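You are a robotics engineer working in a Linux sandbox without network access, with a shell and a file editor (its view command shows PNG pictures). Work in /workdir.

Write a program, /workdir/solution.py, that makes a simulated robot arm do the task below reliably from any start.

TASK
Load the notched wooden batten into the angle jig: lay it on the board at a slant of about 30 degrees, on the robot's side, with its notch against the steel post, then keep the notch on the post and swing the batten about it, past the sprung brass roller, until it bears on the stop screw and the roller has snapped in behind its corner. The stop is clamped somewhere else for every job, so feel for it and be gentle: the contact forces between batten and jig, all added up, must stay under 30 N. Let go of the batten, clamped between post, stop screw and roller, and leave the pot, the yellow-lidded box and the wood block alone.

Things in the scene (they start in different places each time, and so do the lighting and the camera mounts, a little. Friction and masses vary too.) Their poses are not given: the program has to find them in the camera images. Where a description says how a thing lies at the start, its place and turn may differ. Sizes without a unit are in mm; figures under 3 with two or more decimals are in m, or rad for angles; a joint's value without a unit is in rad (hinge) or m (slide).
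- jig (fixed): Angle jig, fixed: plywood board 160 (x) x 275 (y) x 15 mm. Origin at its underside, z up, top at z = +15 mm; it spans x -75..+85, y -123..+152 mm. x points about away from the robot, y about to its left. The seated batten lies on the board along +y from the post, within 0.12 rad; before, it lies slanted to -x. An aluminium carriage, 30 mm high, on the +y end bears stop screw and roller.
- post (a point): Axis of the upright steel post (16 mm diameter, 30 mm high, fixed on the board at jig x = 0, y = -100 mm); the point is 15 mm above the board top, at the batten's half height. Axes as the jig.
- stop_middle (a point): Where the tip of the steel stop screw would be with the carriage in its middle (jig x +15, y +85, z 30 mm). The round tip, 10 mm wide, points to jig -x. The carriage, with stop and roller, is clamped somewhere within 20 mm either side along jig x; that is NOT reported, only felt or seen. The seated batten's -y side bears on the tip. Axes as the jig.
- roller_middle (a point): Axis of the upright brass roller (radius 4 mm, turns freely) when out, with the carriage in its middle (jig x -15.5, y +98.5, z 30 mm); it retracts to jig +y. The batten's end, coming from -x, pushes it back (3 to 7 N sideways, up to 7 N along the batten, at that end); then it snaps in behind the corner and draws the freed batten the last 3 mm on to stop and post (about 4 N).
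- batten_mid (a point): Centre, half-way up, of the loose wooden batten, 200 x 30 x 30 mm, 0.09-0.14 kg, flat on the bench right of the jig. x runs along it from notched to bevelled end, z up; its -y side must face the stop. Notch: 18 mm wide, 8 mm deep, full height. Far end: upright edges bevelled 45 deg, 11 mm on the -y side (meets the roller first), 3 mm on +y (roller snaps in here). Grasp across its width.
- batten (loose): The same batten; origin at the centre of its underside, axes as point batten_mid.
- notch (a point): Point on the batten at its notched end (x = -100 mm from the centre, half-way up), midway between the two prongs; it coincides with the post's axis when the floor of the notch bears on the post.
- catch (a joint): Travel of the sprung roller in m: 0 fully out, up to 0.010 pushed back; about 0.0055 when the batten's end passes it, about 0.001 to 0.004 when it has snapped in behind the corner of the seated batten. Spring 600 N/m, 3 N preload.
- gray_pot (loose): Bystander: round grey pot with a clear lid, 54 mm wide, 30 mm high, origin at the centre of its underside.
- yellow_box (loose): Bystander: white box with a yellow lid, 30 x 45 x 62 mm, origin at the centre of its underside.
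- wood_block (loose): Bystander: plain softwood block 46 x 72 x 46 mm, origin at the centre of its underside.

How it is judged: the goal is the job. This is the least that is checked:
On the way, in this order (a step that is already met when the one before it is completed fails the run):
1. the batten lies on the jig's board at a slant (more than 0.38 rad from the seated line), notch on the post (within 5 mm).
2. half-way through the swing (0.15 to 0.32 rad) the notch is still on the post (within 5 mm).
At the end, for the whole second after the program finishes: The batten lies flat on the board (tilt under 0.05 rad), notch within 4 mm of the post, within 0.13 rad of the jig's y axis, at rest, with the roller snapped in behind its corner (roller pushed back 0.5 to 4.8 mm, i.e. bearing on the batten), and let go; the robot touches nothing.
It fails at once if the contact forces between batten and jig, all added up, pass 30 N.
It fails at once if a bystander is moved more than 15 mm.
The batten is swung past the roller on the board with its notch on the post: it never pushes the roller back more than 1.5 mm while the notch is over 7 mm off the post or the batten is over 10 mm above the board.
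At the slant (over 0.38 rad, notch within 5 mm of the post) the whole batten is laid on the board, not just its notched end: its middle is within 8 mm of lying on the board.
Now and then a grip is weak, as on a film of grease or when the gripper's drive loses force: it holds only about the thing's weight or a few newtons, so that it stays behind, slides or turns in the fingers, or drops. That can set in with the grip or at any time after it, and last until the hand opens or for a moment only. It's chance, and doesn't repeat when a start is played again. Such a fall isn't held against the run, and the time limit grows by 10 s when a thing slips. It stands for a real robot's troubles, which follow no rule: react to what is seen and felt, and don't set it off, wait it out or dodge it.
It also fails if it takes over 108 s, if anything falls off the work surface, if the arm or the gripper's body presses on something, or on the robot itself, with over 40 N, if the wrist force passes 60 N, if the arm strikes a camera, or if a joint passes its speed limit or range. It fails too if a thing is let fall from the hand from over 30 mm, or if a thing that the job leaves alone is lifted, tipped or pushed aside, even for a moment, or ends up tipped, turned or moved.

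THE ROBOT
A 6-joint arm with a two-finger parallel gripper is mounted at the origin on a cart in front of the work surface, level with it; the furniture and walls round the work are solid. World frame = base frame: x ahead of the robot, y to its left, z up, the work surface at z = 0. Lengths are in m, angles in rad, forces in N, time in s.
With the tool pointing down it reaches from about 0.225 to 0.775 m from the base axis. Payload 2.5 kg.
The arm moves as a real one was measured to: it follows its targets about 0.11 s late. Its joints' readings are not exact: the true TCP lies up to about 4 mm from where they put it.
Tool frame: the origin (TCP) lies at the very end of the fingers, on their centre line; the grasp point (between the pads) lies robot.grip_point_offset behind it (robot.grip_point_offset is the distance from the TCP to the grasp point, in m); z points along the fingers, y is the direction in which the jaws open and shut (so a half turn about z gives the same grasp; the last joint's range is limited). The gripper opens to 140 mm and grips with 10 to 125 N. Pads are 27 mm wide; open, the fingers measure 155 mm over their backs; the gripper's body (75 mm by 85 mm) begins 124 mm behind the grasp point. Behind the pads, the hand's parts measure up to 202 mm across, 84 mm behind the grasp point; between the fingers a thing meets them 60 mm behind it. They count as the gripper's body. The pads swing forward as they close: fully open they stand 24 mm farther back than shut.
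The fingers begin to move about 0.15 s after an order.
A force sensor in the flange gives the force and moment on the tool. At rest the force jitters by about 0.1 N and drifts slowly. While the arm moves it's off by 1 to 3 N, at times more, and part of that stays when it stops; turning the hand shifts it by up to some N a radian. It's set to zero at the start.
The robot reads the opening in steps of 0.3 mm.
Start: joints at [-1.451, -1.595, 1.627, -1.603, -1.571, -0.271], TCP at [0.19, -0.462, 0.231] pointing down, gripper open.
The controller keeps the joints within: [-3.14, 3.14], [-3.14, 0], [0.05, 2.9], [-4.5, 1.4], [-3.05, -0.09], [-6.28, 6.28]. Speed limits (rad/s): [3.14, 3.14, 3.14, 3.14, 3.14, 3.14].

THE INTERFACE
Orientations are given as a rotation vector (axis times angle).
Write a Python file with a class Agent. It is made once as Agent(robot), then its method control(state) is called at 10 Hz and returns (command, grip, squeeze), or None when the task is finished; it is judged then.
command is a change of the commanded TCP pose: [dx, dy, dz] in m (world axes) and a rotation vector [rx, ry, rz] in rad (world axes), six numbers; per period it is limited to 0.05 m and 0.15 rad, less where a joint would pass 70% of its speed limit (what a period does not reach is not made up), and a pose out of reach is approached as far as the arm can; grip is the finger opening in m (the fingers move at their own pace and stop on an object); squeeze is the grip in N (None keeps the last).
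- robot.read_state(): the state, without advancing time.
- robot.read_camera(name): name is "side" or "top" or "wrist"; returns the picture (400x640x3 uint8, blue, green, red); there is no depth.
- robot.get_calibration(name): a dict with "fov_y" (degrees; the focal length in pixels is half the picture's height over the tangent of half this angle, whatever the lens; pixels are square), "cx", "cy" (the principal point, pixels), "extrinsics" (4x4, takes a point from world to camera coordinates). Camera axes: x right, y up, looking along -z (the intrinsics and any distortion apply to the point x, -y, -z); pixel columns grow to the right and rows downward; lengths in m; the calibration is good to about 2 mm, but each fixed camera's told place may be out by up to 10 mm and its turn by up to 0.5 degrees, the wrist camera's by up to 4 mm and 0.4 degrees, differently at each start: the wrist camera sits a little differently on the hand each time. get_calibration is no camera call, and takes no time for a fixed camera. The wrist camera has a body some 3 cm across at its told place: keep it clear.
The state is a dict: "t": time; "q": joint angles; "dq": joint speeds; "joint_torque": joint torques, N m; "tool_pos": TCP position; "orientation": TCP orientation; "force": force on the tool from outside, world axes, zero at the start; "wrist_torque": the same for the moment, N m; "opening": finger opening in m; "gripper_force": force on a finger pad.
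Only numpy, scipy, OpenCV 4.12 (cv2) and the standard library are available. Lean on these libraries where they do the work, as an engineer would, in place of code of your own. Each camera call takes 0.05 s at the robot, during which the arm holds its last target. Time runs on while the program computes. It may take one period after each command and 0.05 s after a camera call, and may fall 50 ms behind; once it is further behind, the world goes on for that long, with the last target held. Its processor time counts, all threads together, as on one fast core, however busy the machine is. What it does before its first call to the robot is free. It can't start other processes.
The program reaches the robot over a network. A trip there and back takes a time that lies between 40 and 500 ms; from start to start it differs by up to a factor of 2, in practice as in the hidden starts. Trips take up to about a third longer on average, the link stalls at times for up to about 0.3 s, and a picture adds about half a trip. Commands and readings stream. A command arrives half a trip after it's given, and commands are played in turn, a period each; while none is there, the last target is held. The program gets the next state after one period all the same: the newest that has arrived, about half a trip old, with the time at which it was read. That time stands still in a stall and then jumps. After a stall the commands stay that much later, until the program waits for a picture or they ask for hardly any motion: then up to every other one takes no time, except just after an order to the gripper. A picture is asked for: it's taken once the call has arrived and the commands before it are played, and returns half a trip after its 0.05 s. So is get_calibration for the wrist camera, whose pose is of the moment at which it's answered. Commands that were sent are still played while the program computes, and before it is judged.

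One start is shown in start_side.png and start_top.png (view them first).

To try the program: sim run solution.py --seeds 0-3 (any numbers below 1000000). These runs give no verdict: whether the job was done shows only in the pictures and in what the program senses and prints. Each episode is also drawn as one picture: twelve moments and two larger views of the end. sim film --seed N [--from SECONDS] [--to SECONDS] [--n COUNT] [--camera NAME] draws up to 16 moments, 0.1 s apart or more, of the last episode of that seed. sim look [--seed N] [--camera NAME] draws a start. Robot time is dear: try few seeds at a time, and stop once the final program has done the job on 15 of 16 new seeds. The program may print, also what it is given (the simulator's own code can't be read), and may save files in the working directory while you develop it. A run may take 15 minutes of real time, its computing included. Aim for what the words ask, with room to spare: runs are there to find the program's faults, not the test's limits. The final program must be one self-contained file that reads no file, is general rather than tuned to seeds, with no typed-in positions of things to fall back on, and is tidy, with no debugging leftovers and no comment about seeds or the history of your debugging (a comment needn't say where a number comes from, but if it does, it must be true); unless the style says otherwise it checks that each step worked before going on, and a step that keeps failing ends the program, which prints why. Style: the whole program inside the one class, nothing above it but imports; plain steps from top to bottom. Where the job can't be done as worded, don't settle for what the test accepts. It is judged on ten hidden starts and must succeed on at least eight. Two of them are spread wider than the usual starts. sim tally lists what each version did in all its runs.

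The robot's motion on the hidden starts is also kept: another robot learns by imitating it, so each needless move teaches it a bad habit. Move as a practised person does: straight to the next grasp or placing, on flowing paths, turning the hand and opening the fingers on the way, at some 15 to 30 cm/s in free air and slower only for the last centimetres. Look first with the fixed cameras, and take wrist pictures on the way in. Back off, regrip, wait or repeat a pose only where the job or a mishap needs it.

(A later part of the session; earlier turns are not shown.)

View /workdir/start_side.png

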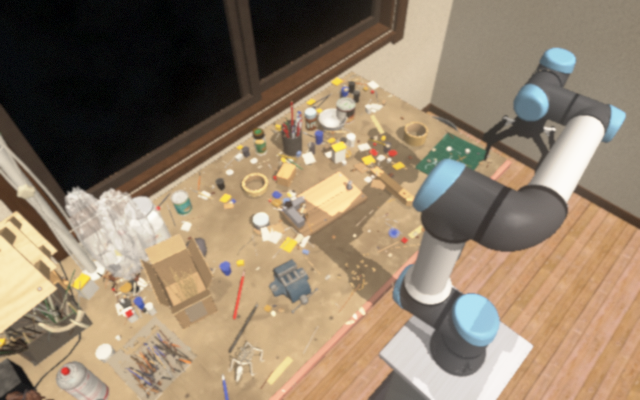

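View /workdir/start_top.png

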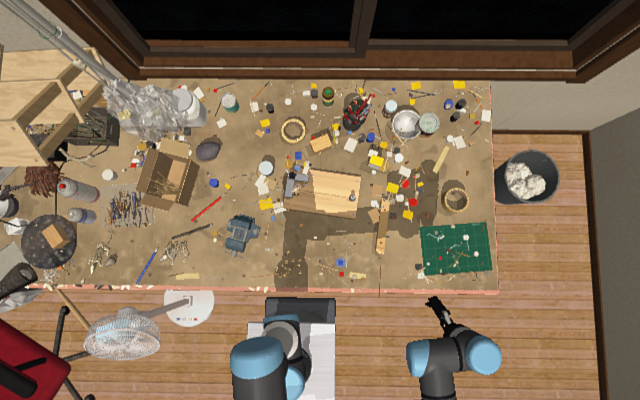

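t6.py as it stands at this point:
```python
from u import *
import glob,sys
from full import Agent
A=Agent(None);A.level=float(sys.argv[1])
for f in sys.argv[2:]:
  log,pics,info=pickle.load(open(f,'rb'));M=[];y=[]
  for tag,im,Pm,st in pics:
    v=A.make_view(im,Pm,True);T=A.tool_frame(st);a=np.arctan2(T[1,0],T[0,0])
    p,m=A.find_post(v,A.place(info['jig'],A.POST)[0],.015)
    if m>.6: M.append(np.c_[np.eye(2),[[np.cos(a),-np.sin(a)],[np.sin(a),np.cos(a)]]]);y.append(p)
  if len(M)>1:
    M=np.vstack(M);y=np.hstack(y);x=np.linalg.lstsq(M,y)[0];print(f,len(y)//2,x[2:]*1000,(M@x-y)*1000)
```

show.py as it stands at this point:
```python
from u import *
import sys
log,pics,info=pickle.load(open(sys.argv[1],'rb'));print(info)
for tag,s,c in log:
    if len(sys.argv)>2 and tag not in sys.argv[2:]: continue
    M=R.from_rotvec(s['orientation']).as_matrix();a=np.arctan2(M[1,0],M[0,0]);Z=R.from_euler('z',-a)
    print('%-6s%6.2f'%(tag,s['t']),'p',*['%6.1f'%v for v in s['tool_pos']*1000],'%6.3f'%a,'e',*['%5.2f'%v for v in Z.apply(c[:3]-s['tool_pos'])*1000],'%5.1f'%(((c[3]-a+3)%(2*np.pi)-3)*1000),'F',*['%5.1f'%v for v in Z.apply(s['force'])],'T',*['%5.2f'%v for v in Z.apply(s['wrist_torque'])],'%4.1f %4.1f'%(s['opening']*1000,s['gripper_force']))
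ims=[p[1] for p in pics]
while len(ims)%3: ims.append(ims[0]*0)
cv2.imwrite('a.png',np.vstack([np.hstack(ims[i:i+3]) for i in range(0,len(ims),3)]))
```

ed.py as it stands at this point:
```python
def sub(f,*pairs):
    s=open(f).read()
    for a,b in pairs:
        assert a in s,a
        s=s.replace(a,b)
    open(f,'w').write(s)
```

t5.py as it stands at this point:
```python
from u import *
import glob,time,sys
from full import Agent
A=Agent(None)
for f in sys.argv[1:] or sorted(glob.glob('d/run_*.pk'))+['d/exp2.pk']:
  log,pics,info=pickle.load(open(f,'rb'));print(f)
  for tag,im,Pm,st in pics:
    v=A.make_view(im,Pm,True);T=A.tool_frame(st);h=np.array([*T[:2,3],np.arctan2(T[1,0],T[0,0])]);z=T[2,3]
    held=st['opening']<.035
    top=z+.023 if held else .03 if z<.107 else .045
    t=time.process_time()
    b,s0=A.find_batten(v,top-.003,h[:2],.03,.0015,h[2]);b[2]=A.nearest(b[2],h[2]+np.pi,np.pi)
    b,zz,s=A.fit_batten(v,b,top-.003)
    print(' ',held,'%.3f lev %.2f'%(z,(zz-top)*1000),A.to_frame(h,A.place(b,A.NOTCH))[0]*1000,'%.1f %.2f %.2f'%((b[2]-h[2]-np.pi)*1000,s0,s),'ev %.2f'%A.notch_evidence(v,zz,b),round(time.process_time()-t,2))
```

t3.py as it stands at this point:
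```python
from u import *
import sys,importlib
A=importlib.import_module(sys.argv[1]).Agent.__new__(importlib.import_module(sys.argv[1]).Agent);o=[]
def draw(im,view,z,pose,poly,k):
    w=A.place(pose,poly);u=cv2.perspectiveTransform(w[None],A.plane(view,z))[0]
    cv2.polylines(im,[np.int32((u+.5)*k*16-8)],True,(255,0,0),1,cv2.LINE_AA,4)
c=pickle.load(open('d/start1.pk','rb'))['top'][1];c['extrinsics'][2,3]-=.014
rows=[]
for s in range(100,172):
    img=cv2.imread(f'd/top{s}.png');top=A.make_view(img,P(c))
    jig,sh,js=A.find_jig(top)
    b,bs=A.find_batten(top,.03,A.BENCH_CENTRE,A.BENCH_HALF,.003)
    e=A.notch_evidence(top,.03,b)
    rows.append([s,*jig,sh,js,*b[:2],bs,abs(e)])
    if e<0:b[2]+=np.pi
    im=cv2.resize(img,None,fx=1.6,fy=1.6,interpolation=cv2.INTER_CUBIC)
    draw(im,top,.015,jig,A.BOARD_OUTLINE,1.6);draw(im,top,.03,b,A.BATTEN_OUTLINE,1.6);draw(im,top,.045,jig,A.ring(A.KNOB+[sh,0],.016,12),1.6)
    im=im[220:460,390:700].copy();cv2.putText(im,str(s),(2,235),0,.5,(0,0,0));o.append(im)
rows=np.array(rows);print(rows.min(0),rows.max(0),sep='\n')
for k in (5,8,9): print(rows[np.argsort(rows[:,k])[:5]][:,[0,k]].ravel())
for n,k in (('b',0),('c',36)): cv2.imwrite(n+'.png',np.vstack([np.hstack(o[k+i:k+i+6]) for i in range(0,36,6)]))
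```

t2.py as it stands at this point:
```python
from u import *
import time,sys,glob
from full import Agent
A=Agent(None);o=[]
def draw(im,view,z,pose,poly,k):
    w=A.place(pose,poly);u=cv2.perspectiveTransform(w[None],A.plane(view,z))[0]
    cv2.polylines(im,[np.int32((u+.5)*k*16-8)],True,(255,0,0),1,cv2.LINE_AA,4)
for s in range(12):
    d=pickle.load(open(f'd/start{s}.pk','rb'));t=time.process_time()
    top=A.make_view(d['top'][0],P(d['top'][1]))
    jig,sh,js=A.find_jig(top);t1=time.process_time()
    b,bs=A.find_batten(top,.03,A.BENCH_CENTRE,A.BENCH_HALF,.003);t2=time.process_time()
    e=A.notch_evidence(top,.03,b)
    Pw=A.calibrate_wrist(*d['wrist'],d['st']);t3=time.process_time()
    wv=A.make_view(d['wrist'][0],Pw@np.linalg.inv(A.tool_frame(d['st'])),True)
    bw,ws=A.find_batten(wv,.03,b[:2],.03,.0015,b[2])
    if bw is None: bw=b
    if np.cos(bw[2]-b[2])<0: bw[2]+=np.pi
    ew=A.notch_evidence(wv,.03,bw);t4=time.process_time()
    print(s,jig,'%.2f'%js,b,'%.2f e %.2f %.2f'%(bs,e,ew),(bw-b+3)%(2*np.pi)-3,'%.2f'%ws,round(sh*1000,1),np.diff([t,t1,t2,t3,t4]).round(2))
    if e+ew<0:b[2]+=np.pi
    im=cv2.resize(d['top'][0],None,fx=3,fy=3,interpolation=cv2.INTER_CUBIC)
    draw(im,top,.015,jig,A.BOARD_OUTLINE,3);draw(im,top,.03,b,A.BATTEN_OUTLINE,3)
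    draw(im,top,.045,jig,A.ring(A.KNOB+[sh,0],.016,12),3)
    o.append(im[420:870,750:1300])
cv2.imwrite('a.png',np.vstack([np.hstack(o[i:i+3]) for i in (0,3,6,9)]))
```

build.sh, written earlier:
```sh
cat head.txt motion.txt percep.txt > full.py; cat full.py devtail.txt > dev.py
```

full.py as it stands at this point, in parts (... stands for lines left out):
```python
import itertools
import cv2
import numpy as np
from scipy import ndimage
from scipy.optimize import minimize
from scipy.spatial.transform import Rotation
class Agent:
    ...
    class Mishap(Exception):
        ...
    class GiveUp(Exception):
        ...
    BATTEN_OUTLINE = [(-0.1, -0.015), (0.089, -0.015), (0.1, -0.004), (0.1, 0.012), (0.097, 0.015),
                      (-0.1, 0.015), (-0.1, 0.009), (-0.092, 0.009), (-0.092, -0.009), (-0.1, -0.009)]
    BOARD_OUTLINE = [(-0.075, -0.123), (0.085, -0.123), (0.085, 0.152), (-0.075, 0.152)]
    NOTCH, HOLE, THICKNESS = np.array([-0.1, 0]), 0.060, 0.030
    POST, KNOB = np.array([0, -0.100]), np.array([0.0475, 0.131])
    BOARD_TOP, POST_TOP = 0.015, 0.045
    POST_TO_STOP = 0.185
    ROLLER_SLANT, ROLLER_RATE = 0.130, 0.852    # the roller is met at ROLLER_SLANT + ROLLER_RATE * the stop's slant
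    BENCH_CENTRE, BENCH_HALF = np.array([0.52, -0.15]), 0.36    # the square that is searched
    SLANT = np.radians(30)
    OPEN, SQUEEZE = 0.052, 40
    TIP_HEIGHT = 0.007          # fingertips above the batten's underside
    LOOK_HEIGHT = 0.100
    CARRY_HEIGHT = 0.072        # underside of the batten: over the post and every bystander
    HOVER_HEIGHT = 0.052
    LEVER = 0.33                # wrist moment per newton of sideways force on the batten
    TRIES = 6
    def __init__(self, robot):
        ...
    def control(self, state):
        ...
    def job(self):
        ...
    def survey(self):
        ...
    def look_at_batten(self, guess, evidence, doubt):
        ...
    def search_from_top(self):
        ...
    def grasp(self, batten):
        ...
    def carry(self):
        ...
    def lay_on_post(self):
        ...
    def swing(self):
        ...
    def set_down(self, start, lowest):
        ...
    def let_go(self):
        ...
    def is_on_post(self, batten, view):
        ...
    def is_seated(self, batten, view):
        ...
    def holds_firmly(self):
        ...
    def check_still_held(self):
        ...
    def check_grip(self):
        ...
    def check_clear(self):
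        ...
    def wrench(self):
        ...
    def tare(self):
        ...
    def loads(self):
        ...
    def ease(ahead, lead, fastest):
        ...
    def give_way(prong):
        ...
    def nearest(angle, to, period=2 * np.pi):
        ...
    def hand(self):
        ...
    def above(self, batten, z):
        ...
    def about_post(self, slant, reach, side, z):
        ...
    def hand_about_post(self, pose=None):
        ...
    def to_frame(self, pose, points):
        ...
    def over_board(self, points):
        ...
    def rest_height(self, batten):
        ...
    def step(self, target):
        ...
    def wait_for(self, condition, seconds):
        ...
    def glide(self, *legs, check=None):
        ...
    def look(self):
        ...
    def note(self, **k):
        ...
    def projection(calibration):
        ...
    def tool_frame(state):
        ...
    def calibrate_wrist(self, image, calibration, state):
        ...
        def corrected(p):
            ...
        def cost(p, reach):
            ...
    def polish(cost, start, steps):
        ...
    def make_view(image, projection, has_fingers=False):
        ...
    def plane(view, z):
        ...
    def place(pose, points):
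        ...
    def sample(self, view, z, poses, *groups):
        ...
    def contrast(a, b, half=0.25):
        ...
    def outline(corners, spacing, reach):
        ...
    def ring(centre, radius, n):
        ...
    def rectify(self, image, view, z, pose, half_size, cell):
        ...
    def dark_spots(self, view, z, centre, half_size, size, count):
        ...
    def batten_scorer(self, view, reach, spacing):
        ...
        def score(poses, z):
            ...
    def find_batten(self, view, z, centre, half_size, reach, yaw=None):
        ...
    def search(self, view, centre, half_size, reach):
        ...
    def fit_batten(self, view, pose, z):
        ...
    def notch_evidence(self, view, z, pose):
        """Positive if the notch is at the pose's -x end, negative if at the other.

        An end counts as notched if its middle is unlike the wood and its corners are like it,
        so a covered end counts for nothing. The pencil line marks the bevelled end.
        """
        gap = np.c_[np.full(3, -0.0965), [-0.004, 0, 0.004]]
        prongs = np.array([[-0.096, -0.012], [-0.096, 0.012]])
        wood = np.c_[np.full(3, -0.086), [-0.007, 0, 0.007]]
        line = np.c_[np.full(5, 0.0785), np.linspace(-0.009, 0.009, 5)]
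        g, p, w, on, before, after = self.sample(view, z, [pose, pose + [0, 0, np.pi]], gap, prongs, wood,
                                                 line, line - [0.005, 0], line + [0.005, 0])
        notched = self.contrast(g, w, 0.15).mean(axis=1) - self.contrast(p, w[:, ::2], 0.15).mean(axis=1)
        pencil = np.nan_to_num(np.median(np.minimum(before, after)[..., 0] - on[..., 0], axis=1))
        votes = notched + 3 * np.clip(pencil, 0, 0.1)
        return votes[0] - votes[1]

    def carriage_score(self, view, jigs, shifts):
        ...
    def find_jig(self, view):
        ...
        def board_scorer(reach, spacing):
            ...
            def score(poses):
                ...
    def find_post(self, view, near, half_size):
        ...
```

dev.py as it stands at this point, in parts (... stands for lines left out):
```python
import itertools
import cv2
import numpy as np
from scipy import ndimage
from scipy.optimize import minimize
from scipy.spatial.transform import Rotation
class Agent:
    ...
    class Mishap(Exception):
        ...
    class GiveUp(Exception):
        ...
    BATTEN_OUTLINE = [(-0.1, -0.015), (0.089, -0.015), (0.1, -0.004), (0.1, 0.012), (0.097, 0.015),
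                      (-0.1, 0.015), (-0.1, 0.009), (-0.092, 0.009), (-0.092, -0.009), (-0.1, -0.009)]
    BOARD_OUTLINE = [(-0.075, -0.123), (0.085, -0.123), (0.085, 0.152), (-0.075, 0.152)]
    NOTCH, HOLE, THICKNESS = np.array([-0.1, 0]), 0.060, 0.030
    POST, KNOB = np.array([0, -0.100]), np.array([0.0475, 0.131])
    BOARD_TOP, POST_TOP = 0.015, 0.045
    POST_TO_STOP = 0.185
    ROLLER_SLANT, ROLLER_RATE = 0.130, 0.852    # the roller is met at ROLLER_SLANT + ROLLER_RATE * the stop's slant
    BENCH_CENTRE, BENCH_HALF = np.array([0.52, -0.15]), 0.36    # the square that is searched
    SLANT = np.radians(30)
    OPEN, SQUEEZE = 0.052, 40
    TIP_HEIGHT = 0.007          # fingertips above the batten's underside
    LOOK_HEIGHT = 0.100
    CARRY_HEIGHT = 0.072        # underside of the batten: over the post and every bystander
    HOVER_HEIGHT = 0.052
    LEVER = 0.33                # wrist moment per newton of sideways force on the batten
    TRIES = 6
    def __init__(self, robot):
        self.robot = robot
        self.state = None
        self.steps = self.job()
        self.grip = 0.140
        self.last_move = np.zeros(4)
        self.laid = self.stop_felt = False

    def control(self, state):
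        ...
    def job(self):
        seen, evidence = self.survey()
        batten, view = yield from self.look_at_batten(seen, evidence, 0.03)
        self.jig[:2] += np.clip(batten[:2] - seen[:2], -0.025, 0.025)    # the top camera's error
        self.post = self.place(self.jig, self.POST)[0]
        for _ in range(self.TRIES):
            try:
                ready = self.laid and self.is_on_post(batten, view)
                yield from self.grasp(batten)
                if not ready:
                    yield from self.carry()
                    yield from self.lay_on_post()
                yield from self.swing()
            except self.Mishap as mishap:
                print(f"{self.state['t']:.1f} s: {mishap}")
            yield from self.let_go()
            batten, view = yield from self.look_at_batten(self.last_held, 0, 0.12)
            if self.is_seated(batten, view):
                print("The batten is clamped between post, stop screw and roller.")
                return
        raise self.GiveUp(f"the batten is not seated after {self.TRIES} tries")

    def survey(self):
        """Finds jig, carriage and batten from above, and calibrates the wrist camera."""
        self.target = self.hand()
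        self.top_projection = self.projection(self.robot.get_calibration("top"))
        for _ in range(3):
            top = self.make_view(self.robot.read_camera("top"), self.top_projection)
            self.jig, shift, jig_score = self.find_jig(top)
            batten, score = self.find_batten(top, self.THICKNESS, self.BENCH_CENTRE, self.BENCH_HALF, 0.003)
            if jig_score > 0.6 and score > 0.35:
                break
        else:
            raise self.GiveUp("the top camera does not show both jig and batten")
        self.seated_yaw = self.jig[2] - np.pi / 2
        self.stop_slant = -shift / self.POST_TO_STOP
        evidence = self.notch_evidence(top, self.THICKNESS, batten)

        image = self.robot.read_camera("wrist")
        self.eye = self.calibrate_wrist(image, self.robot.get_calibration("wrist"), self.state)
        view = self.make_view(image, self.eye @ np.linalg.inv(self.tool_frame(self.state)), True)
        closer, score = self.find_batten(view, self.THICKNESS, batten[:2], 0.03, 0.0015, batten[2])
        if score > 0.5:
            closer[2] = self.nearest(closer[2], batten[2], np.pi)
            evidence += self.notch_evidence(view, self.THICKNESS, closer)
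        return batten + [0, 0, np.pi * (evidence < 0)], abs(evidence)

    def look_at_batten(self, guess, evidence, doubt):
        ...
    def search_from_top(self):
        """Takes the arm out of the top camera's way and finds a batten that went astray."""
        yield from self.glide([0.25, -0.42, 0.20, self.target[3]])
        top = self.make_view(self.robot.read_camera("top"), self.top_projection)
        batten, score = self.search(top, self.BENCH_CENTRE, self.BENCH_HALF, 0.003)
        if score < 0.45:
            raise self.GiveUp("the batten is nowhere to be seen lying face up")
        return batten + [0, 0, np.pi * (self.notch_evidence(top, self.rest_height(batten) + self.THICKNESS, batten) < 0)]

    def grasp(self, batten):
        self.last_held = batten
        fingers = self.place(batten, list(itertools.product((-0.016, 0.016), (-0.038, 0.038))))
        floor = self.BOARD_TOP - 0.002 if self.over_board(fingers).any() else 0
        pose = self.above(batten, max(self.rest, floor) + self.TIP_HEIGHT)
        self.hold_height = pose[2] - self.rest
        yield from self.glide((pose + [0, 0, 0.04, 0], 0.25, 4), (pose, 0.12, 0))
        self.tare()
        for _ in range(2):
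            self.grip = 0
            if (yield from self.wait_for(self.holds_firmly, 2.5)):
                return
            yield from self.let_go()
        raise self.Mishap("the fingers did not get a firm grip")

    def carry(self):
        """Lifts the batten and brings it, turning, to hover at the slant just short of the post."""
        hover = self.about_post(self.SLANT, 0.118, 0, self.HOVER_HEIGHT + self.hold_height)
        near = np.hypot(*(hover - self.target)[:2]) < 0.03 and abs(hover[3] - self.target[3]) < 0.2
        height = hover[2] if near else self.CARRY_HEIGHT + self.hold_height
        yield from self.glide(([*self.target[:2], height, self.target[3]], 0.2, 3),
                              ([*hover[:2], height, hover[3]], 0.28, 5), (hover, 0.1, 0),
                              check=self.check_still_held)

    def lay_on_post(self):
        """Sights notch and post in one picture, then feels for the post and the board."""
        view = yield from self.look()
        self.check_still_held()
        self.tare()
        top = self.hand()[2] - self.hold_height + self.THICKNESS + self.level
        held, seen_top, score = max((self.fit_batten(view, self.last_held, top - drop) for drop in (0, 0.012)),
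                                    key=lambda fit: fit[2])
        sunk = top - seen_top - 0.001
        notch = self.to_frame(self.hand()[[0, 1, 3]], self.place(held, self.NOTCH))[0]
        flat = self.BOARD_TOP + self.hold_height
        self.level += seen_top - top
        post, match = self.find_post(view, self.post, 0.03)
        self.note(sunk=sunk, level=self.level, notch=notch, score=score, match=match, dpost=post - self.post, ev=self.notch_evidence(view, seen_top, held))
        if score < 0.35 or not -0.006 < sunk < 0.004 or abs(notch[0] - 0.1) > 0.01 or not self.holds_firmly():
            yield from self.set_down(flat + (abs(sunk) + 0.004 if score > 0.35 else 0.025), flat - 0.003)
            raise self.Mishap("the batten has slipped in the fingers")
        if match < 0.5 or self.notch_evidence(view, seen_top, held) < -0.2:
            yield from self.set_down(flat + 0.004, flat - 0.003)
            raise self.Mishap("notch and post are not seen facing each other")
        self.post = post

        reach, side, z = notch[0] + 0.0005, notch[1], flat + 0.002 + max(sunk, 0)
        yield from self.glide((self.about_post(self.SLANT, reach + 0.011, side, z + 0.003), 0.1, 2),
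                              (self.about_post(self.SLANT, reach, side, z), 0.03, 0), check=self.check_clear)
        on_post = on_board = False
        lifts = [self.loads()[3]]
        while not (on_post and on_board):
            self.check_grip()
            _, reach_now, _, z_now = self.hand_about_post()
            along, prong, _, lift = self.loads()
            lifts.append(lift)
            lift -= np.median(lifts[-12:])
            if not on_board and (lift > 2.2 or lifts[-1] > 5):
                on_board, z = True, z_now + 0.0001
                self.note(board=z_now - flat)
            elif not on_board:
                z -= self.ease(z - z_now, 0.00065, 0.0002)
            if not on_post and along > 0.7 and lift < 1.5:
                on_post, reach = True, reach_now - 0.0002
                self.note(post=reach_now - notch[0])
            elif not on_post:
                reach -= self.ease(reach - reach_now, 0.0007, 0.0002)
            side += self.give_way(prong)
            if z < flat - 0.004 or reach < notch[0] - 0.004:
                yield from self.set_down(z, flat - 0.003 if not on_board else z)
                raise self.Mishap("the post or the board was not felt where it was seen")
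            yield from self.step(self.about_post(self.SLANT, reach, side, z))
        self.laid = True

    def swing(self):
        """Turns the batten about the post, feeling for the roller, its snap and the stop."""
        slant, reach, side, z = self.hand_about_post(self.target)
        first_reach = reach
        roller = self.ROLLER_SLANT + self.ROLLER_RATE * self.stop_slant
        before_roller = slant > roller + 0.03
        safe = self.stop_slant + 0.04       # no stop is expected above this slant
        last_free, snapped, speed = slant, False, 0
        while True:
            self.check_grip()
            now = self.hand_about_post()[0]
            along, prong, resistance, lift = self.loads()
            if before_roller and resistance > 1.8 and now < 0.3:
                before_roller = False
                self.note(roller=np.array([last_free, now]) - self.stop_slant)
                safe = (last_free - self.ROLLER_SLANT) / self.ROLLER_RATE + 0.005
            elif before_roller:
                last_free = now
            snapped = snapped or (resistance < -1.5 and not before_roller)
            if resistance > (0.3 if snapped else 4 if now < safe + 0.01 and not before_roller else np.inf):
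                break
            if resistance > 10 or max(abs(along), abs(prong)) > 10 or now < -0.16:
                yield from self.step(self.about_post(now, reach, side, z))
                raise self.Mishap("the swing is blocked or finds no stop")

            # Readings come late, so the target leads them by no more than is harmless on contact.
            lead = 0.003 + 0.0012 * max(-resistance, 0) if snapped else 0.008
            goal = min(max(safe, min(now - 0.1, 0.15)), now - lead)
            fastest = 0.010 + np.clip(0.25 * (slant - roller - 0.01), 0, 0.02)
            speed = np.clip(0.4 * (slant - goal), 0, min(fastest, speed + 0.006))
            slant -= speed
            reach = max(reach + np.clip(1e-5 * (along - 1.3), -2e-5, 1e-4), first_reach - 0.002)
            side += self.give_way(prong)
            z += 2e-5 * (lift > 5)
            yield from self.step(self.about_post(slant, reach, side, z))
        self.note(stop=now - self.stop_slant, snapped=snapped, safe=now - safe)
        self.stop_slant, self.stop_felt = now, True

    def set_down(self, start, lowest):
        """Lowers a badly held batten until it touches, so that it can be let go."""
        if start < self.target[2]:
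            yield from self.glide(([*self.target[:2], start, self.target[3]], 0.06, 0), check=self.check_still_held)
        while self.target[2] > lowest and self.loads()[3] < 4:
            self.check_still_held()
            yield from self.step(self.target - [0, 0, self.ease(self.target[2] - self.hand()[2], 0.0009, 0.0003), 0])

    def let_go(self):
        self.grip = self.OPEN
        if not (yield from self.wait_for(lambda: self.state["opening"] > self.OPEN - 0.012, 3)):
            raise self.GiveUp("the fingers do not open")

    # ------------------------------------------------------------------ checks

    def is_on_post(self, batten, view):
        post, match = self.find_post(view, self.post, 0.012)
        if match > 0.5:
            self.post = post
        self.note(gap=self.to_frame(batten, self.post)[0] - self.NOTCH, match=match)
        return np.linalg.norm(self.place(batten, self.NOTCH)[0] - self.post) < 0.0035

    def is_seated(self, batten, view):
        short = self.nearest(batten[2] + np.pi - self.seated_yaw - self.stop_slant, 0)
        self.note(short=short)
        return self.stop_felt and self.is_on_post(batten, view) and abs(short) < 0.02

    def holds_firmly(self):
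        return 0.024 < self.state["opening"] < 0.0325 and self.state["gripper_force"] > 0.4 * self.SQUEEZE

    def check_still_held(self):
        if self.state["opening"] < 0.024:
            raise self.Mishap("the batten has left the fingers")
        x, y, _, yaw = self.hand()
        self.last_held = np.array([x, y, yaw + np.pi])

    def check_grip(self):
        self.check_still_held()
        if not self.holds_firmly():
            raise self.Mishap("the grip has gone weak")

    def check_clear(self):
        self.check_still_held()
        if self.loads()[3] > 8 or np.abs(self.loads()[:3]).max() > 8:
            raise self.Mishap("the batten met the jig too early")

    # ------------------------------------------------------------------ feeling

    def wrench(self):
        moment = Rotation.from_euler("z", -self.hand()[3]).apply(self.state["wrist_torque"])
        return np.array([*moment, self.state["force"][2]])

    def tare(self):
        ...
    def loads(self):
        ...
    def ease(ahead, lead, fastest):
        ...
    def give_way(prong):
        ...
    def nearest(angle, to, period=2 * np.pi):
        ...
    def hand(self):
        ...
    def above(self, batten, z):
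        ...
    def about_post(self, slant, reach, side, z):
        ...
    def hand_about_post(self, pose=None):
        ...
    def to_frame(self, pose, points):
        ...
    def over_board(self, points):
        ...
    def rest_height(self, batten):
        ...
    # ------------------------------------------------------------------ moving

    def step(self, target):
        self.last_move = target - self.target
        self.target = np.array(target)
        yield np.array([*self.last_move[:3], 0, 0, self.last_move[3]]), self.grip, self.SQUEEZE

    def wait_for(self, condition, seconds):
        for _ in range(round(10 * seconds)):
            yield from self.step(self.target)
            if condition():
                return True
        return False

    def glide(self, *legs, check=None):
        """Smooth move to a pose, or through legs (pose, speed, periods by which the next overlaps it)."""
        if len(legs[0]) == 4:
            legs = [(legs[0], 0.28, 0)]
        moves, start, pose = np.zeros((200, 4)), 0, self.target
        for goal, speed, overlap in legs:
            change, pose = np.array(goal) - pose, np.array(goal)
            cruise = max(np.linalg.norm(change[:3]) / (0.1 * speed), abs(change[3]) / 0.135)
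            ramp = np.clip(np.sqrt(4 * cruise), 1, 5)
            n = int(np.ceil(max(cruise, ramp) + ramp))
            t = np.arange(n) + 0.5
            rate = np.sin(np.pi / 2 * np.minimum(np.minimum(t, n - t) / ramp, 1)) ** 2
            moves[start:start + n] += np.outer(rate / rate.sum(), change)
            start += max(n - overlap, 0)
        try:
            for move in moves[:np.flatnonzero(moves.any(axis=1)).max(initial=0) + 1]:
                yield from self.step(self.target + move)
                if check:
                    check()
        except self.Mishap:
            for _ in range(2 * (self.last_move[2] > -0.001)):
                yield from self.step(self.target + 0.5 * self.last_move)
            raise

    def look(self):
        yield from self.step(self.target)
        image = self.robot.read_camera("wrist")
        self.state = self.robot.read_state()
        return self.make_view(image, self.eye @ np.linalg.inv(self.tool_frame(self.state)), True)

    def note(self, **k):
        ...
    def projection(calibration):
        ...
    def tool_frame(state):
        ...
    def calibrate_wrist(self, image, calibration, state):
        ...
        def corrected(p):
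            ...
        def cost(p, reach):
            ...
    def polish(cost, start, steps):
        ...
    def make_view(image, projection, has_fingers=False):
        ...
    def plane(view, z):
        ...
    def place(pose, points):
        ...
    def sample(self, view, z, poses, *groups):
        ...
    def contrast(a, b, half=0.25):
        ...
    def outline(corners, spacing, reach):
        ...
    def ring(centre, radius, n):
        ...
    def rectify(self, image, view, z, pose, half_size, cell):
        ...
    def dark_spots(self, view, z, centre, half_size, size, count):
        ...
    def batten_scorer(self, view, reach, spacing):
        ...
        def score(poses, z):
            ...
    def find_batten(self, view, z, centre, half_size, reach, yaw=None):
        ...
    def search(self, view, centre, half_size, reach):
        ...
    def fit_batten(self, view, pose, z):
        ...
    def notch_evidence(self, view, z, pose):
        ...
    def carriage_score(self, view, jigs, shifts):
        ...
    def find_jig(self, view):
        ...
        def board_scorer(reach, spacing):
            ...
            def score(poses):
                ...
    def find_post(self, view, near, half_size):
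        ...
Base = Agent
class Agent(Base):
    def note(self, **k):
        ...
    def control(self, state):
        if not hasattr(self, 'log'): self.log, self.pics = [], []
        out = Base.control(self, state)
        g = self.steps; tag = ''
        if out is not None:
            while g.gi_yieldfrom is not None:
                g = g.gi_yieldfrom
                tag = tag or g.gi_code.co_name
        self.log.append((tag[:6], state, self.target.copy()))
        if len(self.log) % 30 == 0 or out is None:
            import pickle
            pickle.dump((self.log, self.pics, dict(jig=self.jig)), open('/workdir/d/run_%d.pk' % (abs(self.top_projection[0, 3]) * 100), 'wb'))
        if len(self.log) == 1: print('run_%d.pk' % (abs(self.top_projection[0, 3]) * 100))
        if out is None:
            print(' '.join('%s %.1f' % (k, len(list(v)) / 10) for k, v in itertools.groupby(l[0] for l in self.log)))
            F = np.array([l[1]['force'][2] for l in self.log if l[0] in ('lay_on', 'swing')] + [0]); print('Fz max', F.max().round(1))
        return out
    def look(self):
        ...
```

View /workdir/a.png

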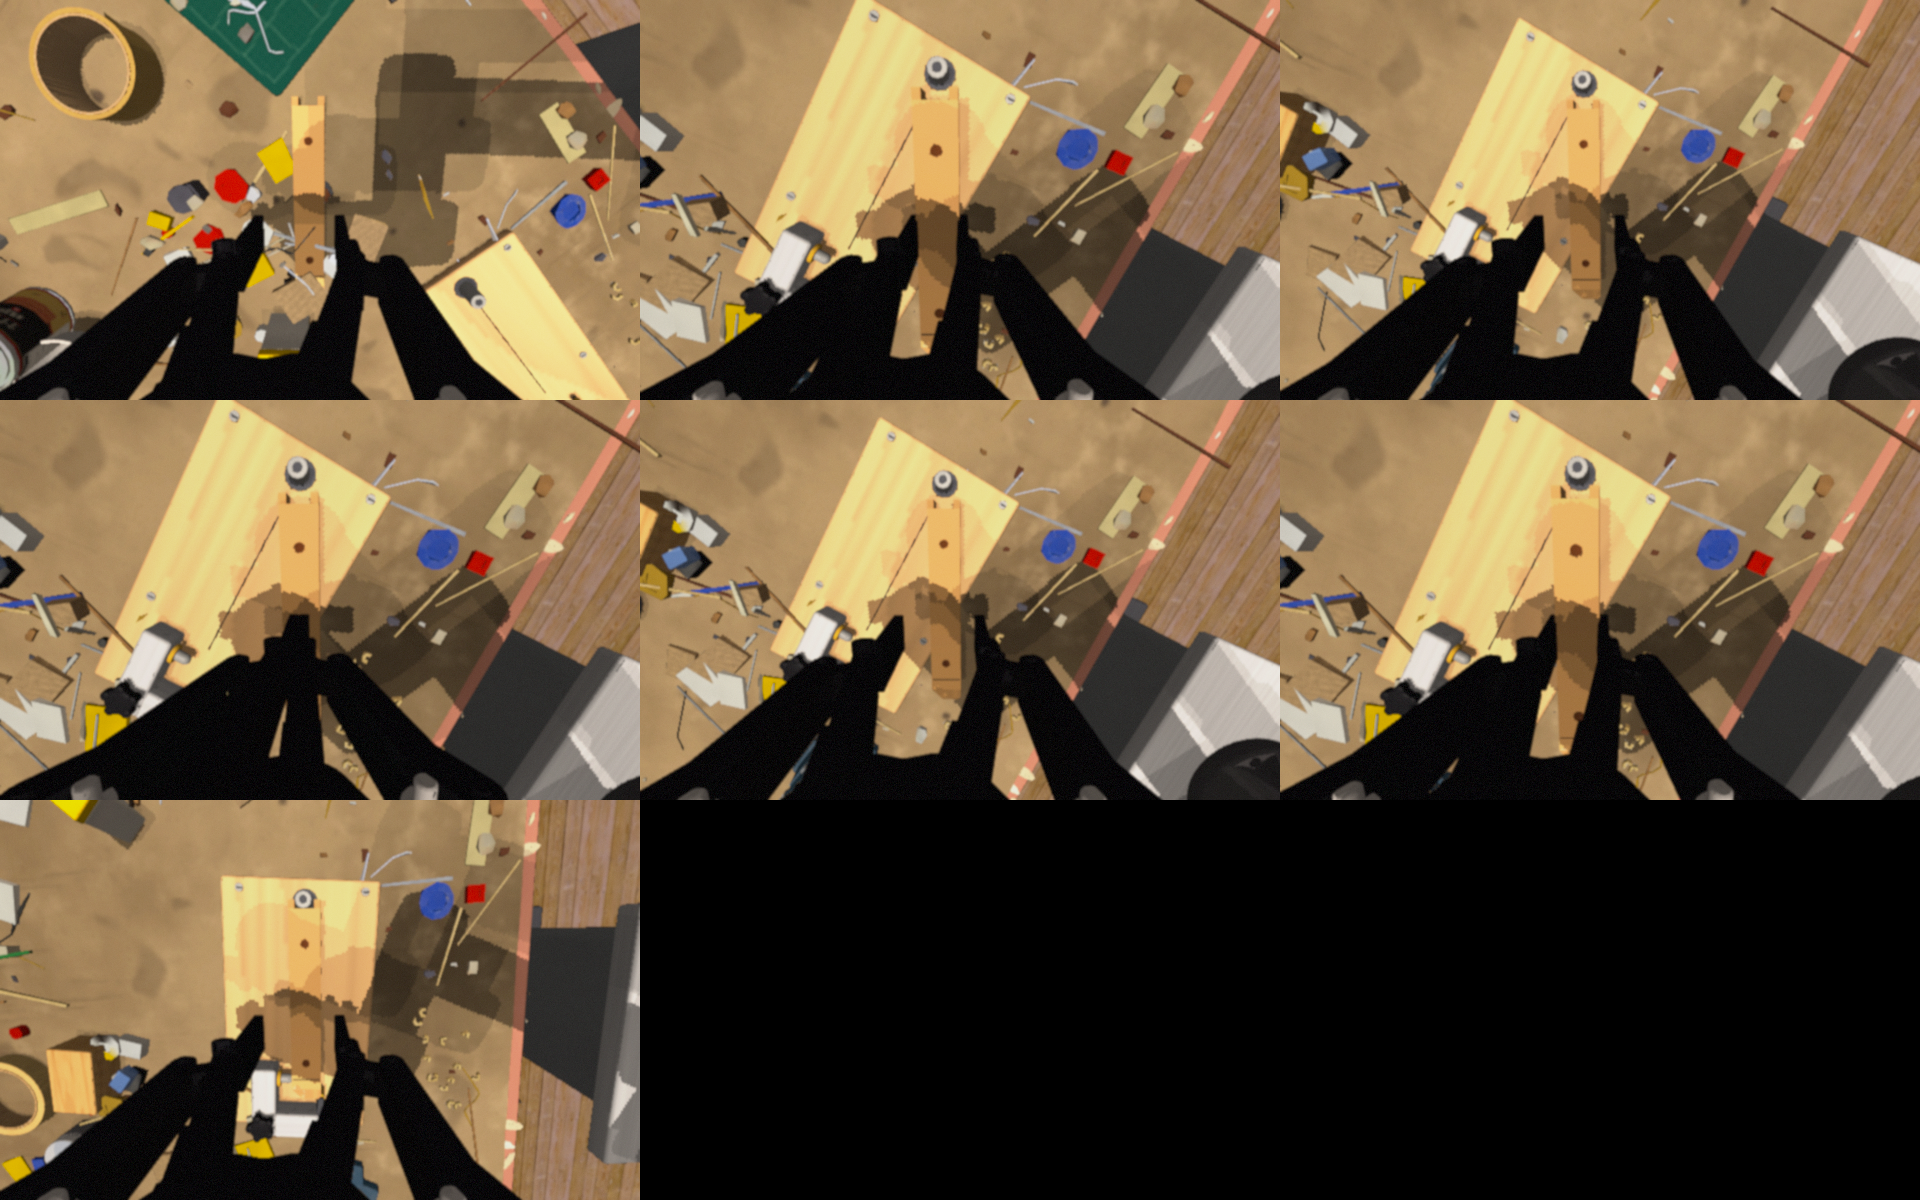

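```bash
cd /workdir; python3 t6.py 0 d/run_*.pk; python3 show.py d/run_43887.pk carry lay_on | awk '{print $1,$2,$6,$(NF-1),$NF}' | head -70 | paste - - -
python3 - <<'E'
from ed import sub
sub('percep.txt',("self.contrast(g, w, 0.15).mean(axis=1) - self.contrast(p, w[:, ::2], 0.15).mean(axis=1)","self.contrast(g, w, 0.15).min(axis=1) - self.contrast(p, w[:, ::2], 0.15).max(axis=1)"))
E
sh build.sh; python3 t5.py | awk '/ev/{printf "%s%s ",substr($1,1,1),$(NF-1)} /pk/{printf "\n"}'; echo; python3 t3.py full | tail -1; python3 t2.py | grep -o ' e [-0-9. ]*' | paste -s
```

```text
d/run_42118.pk 7 [0.5242 0.6872] [ 0.1215  0.0004 -0.2675  0.0921  0.259  -0.0857 -0.0825  0.0861  0.2859 -0.0828 -0.0518  0.0911 -0.2646 -0.1013]
d/run_42638.pk 2 [-0.4691  0.249 ] [ 0.  0. -0.  0.]
d/run_43034.pk 3 [-0.3694  0.2119] [ 0.0117  0.0406 -0.1268  0.0635  0.1151 -0.1041]
d/run_43414.pk 3 [ 0.0638 -0.008 ] [-0.0449 -0.0072 -0.0366 -0.1021  0.0815  0.1093]
d/run_43856.pk 2 [0.7101 0.2424] [-0.  0. -0.  0.]
d/run_43887.pk 5 [0.4016 0.4229] [-0.0331 -0.0014 -0.2032 -0.0265  0.1146  0.0452  0.0566 -0.1045  0.0651  0.0871]
{'jig': array([ ])} 0.107 ])}	carry 4.96 7.0 28.1 36.1	carry 5.06 7.2 28.1 41.6
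carry 5.17 7.3 28.1 41.5	carry 5.27 7.3 28.1 41.4	carry 5.33 7.3 28.1 41.2
carry 5.47 12.5 28.1 41.2	carry 5.58 23.2 28.1 41.2	carry 5.68 39.9 28.1 41.2
carry 5.77 53.7 28.1 41.2	carry 5.85 65.5 28.1 41.2	carry 5.98 76.4 28.1 41.1
carry 6.07 78.3 29.5 12.0	carry 6.16 78.8 27.5 46.6	carry 6.27 78.9 27.5 46.6
carry 6.38 78.9 27.5 46.6	carry 6.45 78.9 27.5 46.6	carry 6.58 78.9 27.5 46.6
carry 6.69 78.9 27.5 46.6	carry 6.78 78.9 27.5 46.6	carry 6.88 78.9 27.5 46.6
carry 6.97 78.9 27.5 46.6	carry 7.08 78.9 27.5 46.6	carry 7.19 78.9 27.5 46.6
carry 7.28 78.9 27.5 46.6	carry 7.37 78.9 27.5 46.6	carry 7.46 78.9 27.5 46.6
carry 7.58 78.9 27.5 46.6	carry 7.67 78.3 27.5 46.6	carry 7.79 74.9 27.5 46.6
lay_on 7.89 69.4 27.5 46.6	lay_on 7.98 64.2 27.5 46.6	lay_on 8.48 58.9 27.5 46.6
lay_on 8.60 58.9 27.5 46.6	lay_on 8.68 58.9 27.5 46.6	lay_on 8.79 58.5 27.5 46.6
lay_on 8.86 57.7 27.5 46.6	lay_on 8.97 54.7 27.5 46.6	lay_on 9.09 49.6 27.5 46.6
lay_on 9.18 45.6 27.5 46.6	lay_on 9.29 39.8 27.5 46.6	lay_on 9.39 35.5 27.5 46.6
lay_on 9.47 33.0 27.5 46.6	lay_on 9.59 30.9 27.5 46.6	lay_on 9.69 30.5 27.5 46.6
lay_on 9.79 30.5 27.5 46.6	lay_on 9.88 30.4 27.5 46.6	lay_on 9.96 30.3 27.5 46.6
lay_on 10.06 30.1 27.5 46.6	lay_on 10.17 29.8 27.5 46.6	lay_on 10.28 29.7 27.5 46.6
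lay_on 10.34 29.6 27.5 46.6	lay_on 10.49 29.3 27.5 46.6	lay_on 10.58 29.2 27.5 46.6
lay_on 10.68 29.0 27.5 46.6	lay_on 10.80 28.8 27.5 46.6	lay_on 10.89 28.7 27.5 46.6
lay_on 10.99 28.5 27.5 46.6	lay_on 11.08 28.3 27.5 46.6	lay_on 11.18 28.2 27.5 46.6
lay_on 11.28 28.0 27.5 46.6	lay_on 11.38 27.8 27.5 46.6	lay_on 11.48 27.6 27.5 46.6
lay_on 11.59 27.5 27.5 46.7	lay_on 11.67 27.4 27.5 46.8	lay_on 11.79 27.2 27.5 46.9
carry 15.35 22.2 28.1 40.4	carry 15.44 22.2 28.1 40.4	carry 15.53 22.2 28.1 40.4
carry 15.62 22.3 28.1 40.1		

F0.23 T0.32 F0.81 T-0.14 F0.79 T0.26 F0.37 
F1.34 T0.03 F1.03 
F0.61 T0.25 F1.23 
F1.46 T0.21 F0.80 
F1.02 T-0.09 F0.97 
F1.64 T0.25 F1.10 T0.18 F1.35 
F1.25 T0.38 T0.25 T0.02 T0.46 T0.65 F1.05 
[142.       0.1815 113.       0.2177 147.       0.2391 156.       0.2697 169.       0.3194]
 e 0.21 0.51 	 e 0.79 0.37 	 e 0.83 0.74 	 e 1.16 1.34 	 e 0.75 0.89 	 e 0.97 1.10 	 e 0.51 1.15 	 e 0.43 0.20 	 e 0.85 1.39 	 e 0.73 1.14 	 e 0.85 1.11 	 e 1.18 0.84
```

```bash
cd /workdir; python3 - <<'E'
from ed import sub
s=open('motion.txt').read()
a=s.index("    def lay_on_post");b=s.index("    def let_go")
s=s[:a]+'''    def lay_on_post(self):
        """Brings the notch to the post, just over the board, then feels for the post and the board."""
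        for _ in range(3):
            (reach, side), z = yield from self.sight_post()
            opening = self.state["opening"]

            def disturbed():
                self.check_still_held()
                return (abs(self.state["opening"] - opening) > 0.0004 or not self.holds_firmly()
                        or np.abs(self.loads()).max() > 8)

            if (yield from self.glide((self.about_post(self.SLANT, reach + 0.011, side, z + 0.003), 0.1, 2),
                                      (self.about_post(self.SLANT, reach, side, z), 0.03, 0), until=disturbed)):
                break
            yield from self.glide([*self.hand()[:2], min(self.target[2] + 0.008, self.hand()[2] + 0.003), self.target[3]])
        else:
            yield from self.set_down(self.target[2])
            raise self.Mishap("the batten does not come down cleanly")

        nearest, lowest = reach - 0.0045, self.BOARD_TOP + self.hold_height - 0.004
        on_post = on_board = False
        lifts = [self.loads()[3]]
        while not (on_post and on_board):
            self.check_grip()
            _, reach_now, _, z_now = self.hand_about_post()
            along, prong, _, lift = self.loads()
            lifts.append(lift)
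            rise = lift - np.median(lifts[-12:])
            if not on_board and (rise > 2.2 or lift > 5):
                on_board, z = True, z_now + 0.0001
                self.note(board=z_now - lowest - 0.004)
            elif not on_board:
                z -= self.ease(z - z_now, 0.00065, 0.0002)
            if not on_post and along > 0.7 and rise < 1.5:
                on_post, reach = True, reach_now - 0.0002
                self.note(post=reach_now - nearest - 0.004)
            elif not on_post:
                reach -= self.ease(reach - reach_now, 0.0007, 0.0002)
            side += self.give_way(prong)
            if z < lowest or reach < nearest:
                raise self.Mishap("the post or the board was not felt where it was seen")
            yield from self.step(self.about_post(self.SLANT, reach, side, z))
        self.laid = True

    def sight_post(self):
        """Measures the held batten and the post in one picture.

        Gives where the post should be in the hand's frame, and the hand's height, just short of touching.
        """
        view = yield from self.look()
        self.check_still_held()
        if self.target[2] > self.HOVER_HEIGHT:
            self.tare()
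        top = self.hand()[2] - self.hold_height + self.THICKNESS + self.level
        held, seen_top, score = max((self.fit_batten(view, self.last_held, top - drop) for drop in (0, 0.012)),
                                    key=lambda fit: fit[2])
        notch = self.to_frame(self.hand()[[0, 1, 3]], self.place(held, self.NOTCH))[0]
        sunk = top - seen_top - 0.001       # a sound grip lets it settle by about 1 mm
        z = self.BOARD_TOP + self.hold_height + 0.002 + np.clip(1.4 * sunk, 0, abs(sunk) + 0.002)
        post, match = self.find_post(view, self.post, 0.03)
        self.note(sunk=sunk, level=self.level, notch=notch, score=score, match=match, dpost=post - self.post, ev=self.notch_evidence(view, seen_top, held))
        if score < 0.3 or not -0.005 < sunk < 0.009 or abs(notch[0] - 0.1) > 0.008:
            yield from self.set_down(z + 0.003 if score > 0.3 else z + 0.015)
            raise self.Mishap("the batten has slipped too far in the fingers")
        if not (yield from self.wait_for(self.holds_firmly, 0.3)):
            yield from self.set_down(z)
            raise self.Mishap("the grip has gone weak")
        if match < 0.5 or self.notch_evidence(view, seen_top, held) < -0.45:
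            yield from self.set_down(z)
            raise self.Mishap("notch and post are not seen facing each other")
        self.post = post
        return notch + [0.0005, 0], z

    def swing(self):
        """Turns the batten about the post, feeling for the roller, its snap and the stop."""
        slant, reach, side, z = self.hand_about_post(self.target)
        nearest = reach - 0.004
        roller = self.ROLLER_SLANT + self.ROLLER_RATE * self.stop_slant
        safe = self.stop_slant + (0.015 if self.stop_felt else 0.035)     # no stop is expected above this slant
        before_roller, snapped = slant > roller + 0.03, False
        last_free, speed = slant, 0
        while True:
            self.check_grip()
            now = self.hand_about_post()[0]
            along, prong, resistance, lift = self.loads()
            if self.holds_firmly():
                before_roller = before_roller and now > roller - 0.045
                if before_roller and resistance > 1.8 and now < roller + 0.05:
                    before_roller = False
                    self.note(roller=np.array([last_free, now]) - roller)
                    safe = (last_free - self.ROLLER_SLANT) / self.ROLLER_RATE + 0.005
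                last_free = now
                if not before_roller and now < safe + 0.02:
                    snapped = snapped or resistance < -0.7
                    if resistance > (0.3 if snapped else 4):
                        break
            if np.abs([resistance, along, prong]).max() > 11 or now < self.stop_slant - 0.07:
                yield from self.step(self.about_post(now, reach, side, z))
                raise self.Mishap("the swing is blocked or finds no stop")

            # Readings come late, so the target leads them by no more than is harmless on contact.
            lead = 0.004 + 0.001 * max(-resistance, 0) if snapped else 0.008
            goal = min(max(safe, min(now - 0.1, 0.15)), now - lead)
            fastest = 0.010 + np.clip(0.25 * (slant - roller - 0.01), 0, 0.02)
            speed = np.clip(0.4 * (slant - goal), 0, min(fastest, speed + 0.006))
            slant -= speed
            reach = max(reach + 1e-5 * (along - 1.3) - 3e-5 * (along < 0.3), nearest)
            side += self.give_way(prong)
            z += 2e-5 * (lift > 5)
            yield from self.step(self.about_post(slant, reach, side, z))
        self.note(stop=now - self.stop_slant, snapped=snapped, safe=now - safe)
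        self.stop_slant, self.stop_felt = now, True

    def set_down(self, z):
        """Lowers a badly held batten to z and on by feel, so that it can be let go."""
        if z < self.target[2]:
            yield from self.glide(([*self.target[:2], z, self.target[3]], 0.06, 0), until=self.check_still_held)
        lowest = max(self.target[2] - 0.012, self.BOARD_TOP + self.hold_height)
        while self.target[2] > lowest and self.loads()[3] < 4:
            self.check_still_held()
            yield from self.step(self.target - [0, 0, self.ease(self.target[2] - self.hand()[2], 0.0008, 0.0003), 0])

'''+s[b:]
a=s.index("    def check_grip");b=s.index("    # ------------------------------------------------------------------ feeling")
s=s[:a]+'''    def check_grip(self):
        """For a batten on the board, where a moment's weakness does no harm."""
        self.check_still_held()
        self.weak_periods = 0 if self.holds_firmly() else self.weak_periods + 1
        if self.weak_periods > 4:
            raise self.Mishap("the grip has gone weak")

'''+s[b:]
a=s.index("    def wait_for");b=s.index("    def look(self)")
s=s[:a]+'''    def wait_for(self, condition, seconds):
        for _ in range(round(10 * seconds)):
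            if condition():
                break
            yield from self.step(self.target)
        return condition()

    def glide(self, *legs, until=lambda: False):
        """Smooth move to a pose, or through legs (pose, speed, periods by which the next overlaps it).

        Gives False if it was cut short.
        """
        if len(legs[0]) == 4:
            legs = [(legs[0], 0.28, 0)]
        moves, start, pose = np.zeros((200, 4)), 0, self.target
        for goal, speed, overlap in legs:
            change, pose = np.array(goal) - pose, np.array(goal)
            cruise = max(np.linalg.norm(change[:3]) / (0.1 * speed), abs(change[3]) / 0.135)
            ramp = np.clip(np.sqrt(4 * cruise), 1, 5)
            n = int(np.ceil(max(cruise, ramp) + ramp))
            t = np.arange(n) + 0.5
            rate = np.sin(np.pi / 2 * np.minimum(np.minimum(t, n - t) / ramp, 1)) ** 2
            moves[start:start + n] += np.outer(rate / rate.sum(), change)
            start += max(n - overlap, 0)
        for move in moves[:np.flatnonzero(moves.any(axis=1)).max(initial=0) + 1]:
            yield from self.step(self.target + move)
            if until():
                return False
        return True

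'''+s[b:]
open('motion.txt','w').write(s)
sub('motion.txt',
("check=self.check_still_held","until=self.check_still_held"),
("        self.laid = self.stop_felt = False\n","        self.laid = self.stop_felt = False\n        self.weak_periods = 0\n"),
("        self.target = self.hand()\n","        self.home = self.target = self.hand()\n"),
("self.glide([0.25, -0.42, 0.20, self.target[3]])","self.glide(self.home)"),
("""    def let_go(self):
        self.grip = self.OPEN
        if not (yield from self.wait_for(lambda: self.state["opening"] > self.OPEN - 0.012, 3)):
""","""    def let_go(self):
        self.grip = self.OPEN
        if self.state["opening"] < 0.024:       # empty already: slow down, and open on the way
            for _ in range(2):
                yield from self.step(self.target + self.last_move * [0.5, 0.5, 0, 0.5])
        elif not (yield from self.wait_for(lambda: self.state["opening"] > self.OPEN - 0.012, 3)):
"""),
("""            yield from self.let_go()
        raise self.Mishap("the fingers did""","""            yield from self.let_go()
            yield from self.wait_for(lambda: self.state["opening"] > self.OPEN - 0.012, 1)
        raise self.Mishap("the fingers did"""),
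("self.wait_for(self.holds_firmly, 2.5)","self.wait_for(self.holds_firmly, 2)"),
)
sub('devtail.txt',("            F = np","            G = [(round(l[1]['t'], 1), l[0], round(l[1]['gripper_force'])) for l in self.log if l[0] in ('carry','lay_on','swing') and l[1]['gripper_force'] < 30]; print('weak', G[:3], len(G))\n            F = np"))
E
sh build.sh; mkdir -p d/old; mv d/run_* d/old; sim run dev.py --seeds 10-17 | grep -v -e drawn -e printed
```

```text
seed 10: ran (19.55 s, 0.38 s of it while the program computed)
  peaks (forces smoothed over 0.04 s; joint_speed as a share of its limit): {'wrist_N': 6.26, 'joint_speed': 0.55}
    run_43801.pk
      7.7 {'sunk': 0.05, 'level': -1.38, 'notch': [99.63, -0.0], 'score': 0.6, 'match': 0.85, 'dpost': [1.24, 1.42], 'ev': 0.11}
      10.1 {'post': -0.0}
      10.7 {'board': 0.04}
      13.1 {'roller': [22.26, 7.6]}
      16.3 {'stop': 9.32, 'snapped': 1.0, 'safe': -21.8}
      18.1 {'short': 1.31}
      18.1 {'gap': [0.51, -0.8], 'match': 0.87}
    The batten is clamped between post, stop screw and roller.
    look_a 2.0 grasp 1.5 carry 2.5 lay_on 3.2 swing 5.5 let_go 0.5 look_a 0.9  0.1
    weak [] 0
    Fz max 5.4
seed 11: ran (18.28 s, 0.4 s of it while the program computed)
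  peaks (forces smoothed over 0.04 s; joint_speed as a share of its limit): {'wrist_N': 14.36, 'joint_speed': 0.26}
    run_42297.pk
      7.2 {'sunk': 0.62, 'level': 0.29, 'notch': [99.99, 0.23], 'score': 0.71, 'match': 0.92, 'dpost': [2.02, 1.25], 'ev': 0.29}
      10.2 {'board': 1.17}
      10.9 {'post': -0.85}
      12.9 {'roller': [-3.31, -14.8]}
      15.0 {'stop': -6.59, 'snapped': 1.0, 'safe': -7.7}
      16.8 {'short': 1.55}
      16.8 {'gap': [0.88, -1.25], 'match': 0.92}
    The batten is clamped between post, stop screw and roller.
    look_a 1.8 grasp 1.6 carry 2.0 lay_on 3.9 swing 4.0 let_go 0.5 look_a 0.9  0.1
    weak [] 0
    Fz max 13.5
seed 12: ran (19.78 s, 0.41 s of it while the program computed)
  peaks (forces smoothed over 0.04 s; joint_speed as a share of its limit): {'wrist_N': 5.78, 'joint_speed': 0.54}
    run_42925.pk
      8.5 {'sunk': 0.69, 'level': -1.02, 'notch': [99.52, -0.34], 'score': 0.69, 'match': 0.86, 'dpost': [-2.04, 2.19], 'ev': 0.32}
      10.9 {'post': 0.11}
      11.9 {'board': 0.6}
      13.8 {'roller': [18.26, 6.21]}
      16.7 {'stop': 5.73, 'snapped': 1.0, 'safe': -20.7}
      18.3 {'short': -0.43}
      18.3 {'gap': [-0.34, -0.35], 'match': 0.91}
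    The batten is clamped between post, stop screw and roller.
    look_a 2.5 grasp 1.5 carry 2.9 lay_on 3.5 swing 4.7 let_go 0.4 look_a 0.9  0.1
    weak [] 0
    Fz max 4.3
seed 13: ran (16.62 s, 0.39 s of it while the program computed)
  peaks (forces smoothed over 0.04 s; joint_speed as a share of its limit): {'wrist_N': 8.5, 'joint_speed': 0.47}
    run_44224.pk
      6.6 {'sunk': -0.98, 'level': -1.41, 'notch': [99.68, 0.5], 'score': 0.69, 'match': 0.92, 'dpost': [0.68, 0.41], 'ev': 0.28}
      8.9 {'post': 0.28}
      9.2 {'board': 0.76}
      11.1 {'roller': [9.49, -8.74]}
      13.3 {'stop': 4.88, 'snapped': 1.0, 'safe': -11.27}
      15.1 {'short': 3.27}
      15.1 {'gap': [0.17, -0.77], 'match': 0.94}
    The batten is clamped between post, stop screw and roller.
    look_a 1.7 grasp 1.5 carry 1.9 lay_on 2.7 swing 4.0 let_go 0.5 look_a 0.9  0.1
    weak [] 0
    Fz max 8.4
seed 14: ran (18.45 s, 0.34 s of it while the program computed)
  peaks (forces smoothed over 0.04 s; joint_speed as a share of its limit): {'wrist_N': 7.16, 'joint_speed': 0.53}
    run_43323.pk
      6.9 {'sunk': 0.09, 'level': -0.43, 'notch': [99.58, -0.14], 'score': 0.86, 'match': 0.91, 'dpost': [0.93, 0.87], 'ev': 0.37}
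      9.7 {'board': 0.56}
      10.3 {'post': -0.4}
      12.5 {'roller': [13.62, 6.76]}
      15.3 {'stop': 5.53, 'snapped': 1.0, 'safe': -15.45}
      16.9 {'short': -1.73}
      16.9 {'gap': [0.11, -0.73], 'match': 0.91}
    The batten is clamped between post, stop screw and roller.
    look_a 2.0 grasp 1.4 carry 2.2 lay_on 3.5 swing 4.9 let_go 0.4 look_a 0.9  0.1
    weak [] 0
    Fz max 5.4
seed 15: ran (18.63 s, 0.41 s of it while the program computed)
  peaks (forces smoothed over 0.04 s; joint_speed as a share of its limit): {'wrist_N': 6.13, 'joint_speed': 0.55}
    run_43278.pk
      7.6 {'sunk': -3.45, 'level': -4.9, 'notch': [100.76, -0.31], 'score': 0.5, 'match': 0.9, 'dpost': [0.65, 1.78], 'ev': 0.37}
      9.9 {'post': 0.37}
      10.3 {'board': 0.93}
      12.7 {'roller': [14.26, 3.11]}
      15.4 {'stop': 6.35, 'snapped': 1.0, 'safe': -15.38}
      17.1 {'short': 1.38}
      17.1 {'gap': [0.03, 0.4], 'match': 0.91}
    The batten is clamped between post, stop screw and roller.
    look_a 2.0 grasp 1.5 carry 2.4 lay_on 2.8 swing 5.0 let_go 0.5 look_a 0.9  0.1
    weak [] 0
    Fz max 3.8
seed 16: ran (25.55 s, 0.5 s of it while the program computed)
  peaks (forces smoothed over 0.04 s; joint_speed as a share of its limit): {'wrist_N': 8.04, 'joint_speed': 0.51}
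    run_43665.pk
      9.5 {'sunk': 4.56, 'level': -0.39, 'notch': [100.04, 0.49], 'score': 0.62, 'match': 0.85, 'dpost': [-0.42, 1.7], 'ev': 0.68}
      11.6 {'post': 0.24}
      13.1 {'board': 5.43}
      15.3 {'roller': [4.98, -6.04]}
      18.1 {'stop': -3.24, 'snapped': 1.0, 'safe': -14.08}
      19.7 {'short': 28.86}
      19.7 {'gap': [0.5, 0.31], 'match': 0.88}
      19.7 {'gap': [0.49, 0.31], 'match': 0.88}
      22.5 {'stop': 11.21, 'snapped': 1.0, 'safe': -3.79}
      24.0 {'short': 14.32}
      24.0 {'gap': [0.15, 0.26], 'match': 0.89}
    The batten is clamped between post, stop screw and roller.
    look_a 2.9 grasp 1.5 carry 3.5 lay_on 3.7 swing 5.0 let_go 0.4 look_a 0.9 grasp 1.5 swing 1.1 let_go 0.4 look_a 0.9  0.1
    weak [(8.4, 'carry', 11)] 1
    Fz max 3.9
seed 17: ran (20.15 s, 0.37 s of it while the program computed)
  peaks (forces smoothed over 0.04 s; joint_speed as a share of its limit): {'wrist_N': 7.11, 'joint_speed': 0.52}
    run_43748.pk
      8.5 {'sunk': 3.41, 'level': -1.17, 'notch': [99.58, 0.42], 'score': 0.57, 'match': 0.91, 'dpost': [-0.69, 0.34], 'ev': 0.04}
      10.7 {'post': 0.3}
      12.4 {'board': 3.75}
      14.4 {'roller': [5.61, -2.95]}
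      16.9 {'stop': 1.36, 'snapped': 1.0, 'safe': -10.23}
      18.6 {'short': 1.07}
      18.6 {'gap': [-0.14, -0.75], 'match': 0.9}
    The batten is clamped between post, stop screw and roller.
    look_a 2.4 grasp 1.5 carry 2.9 lay_on 4.1 swing 4.3 let_go 0.5 look_a 0.9  0.1
    weak [(5.5, 'carry', 13)] 1
    Fz max 4.8
8 run
```

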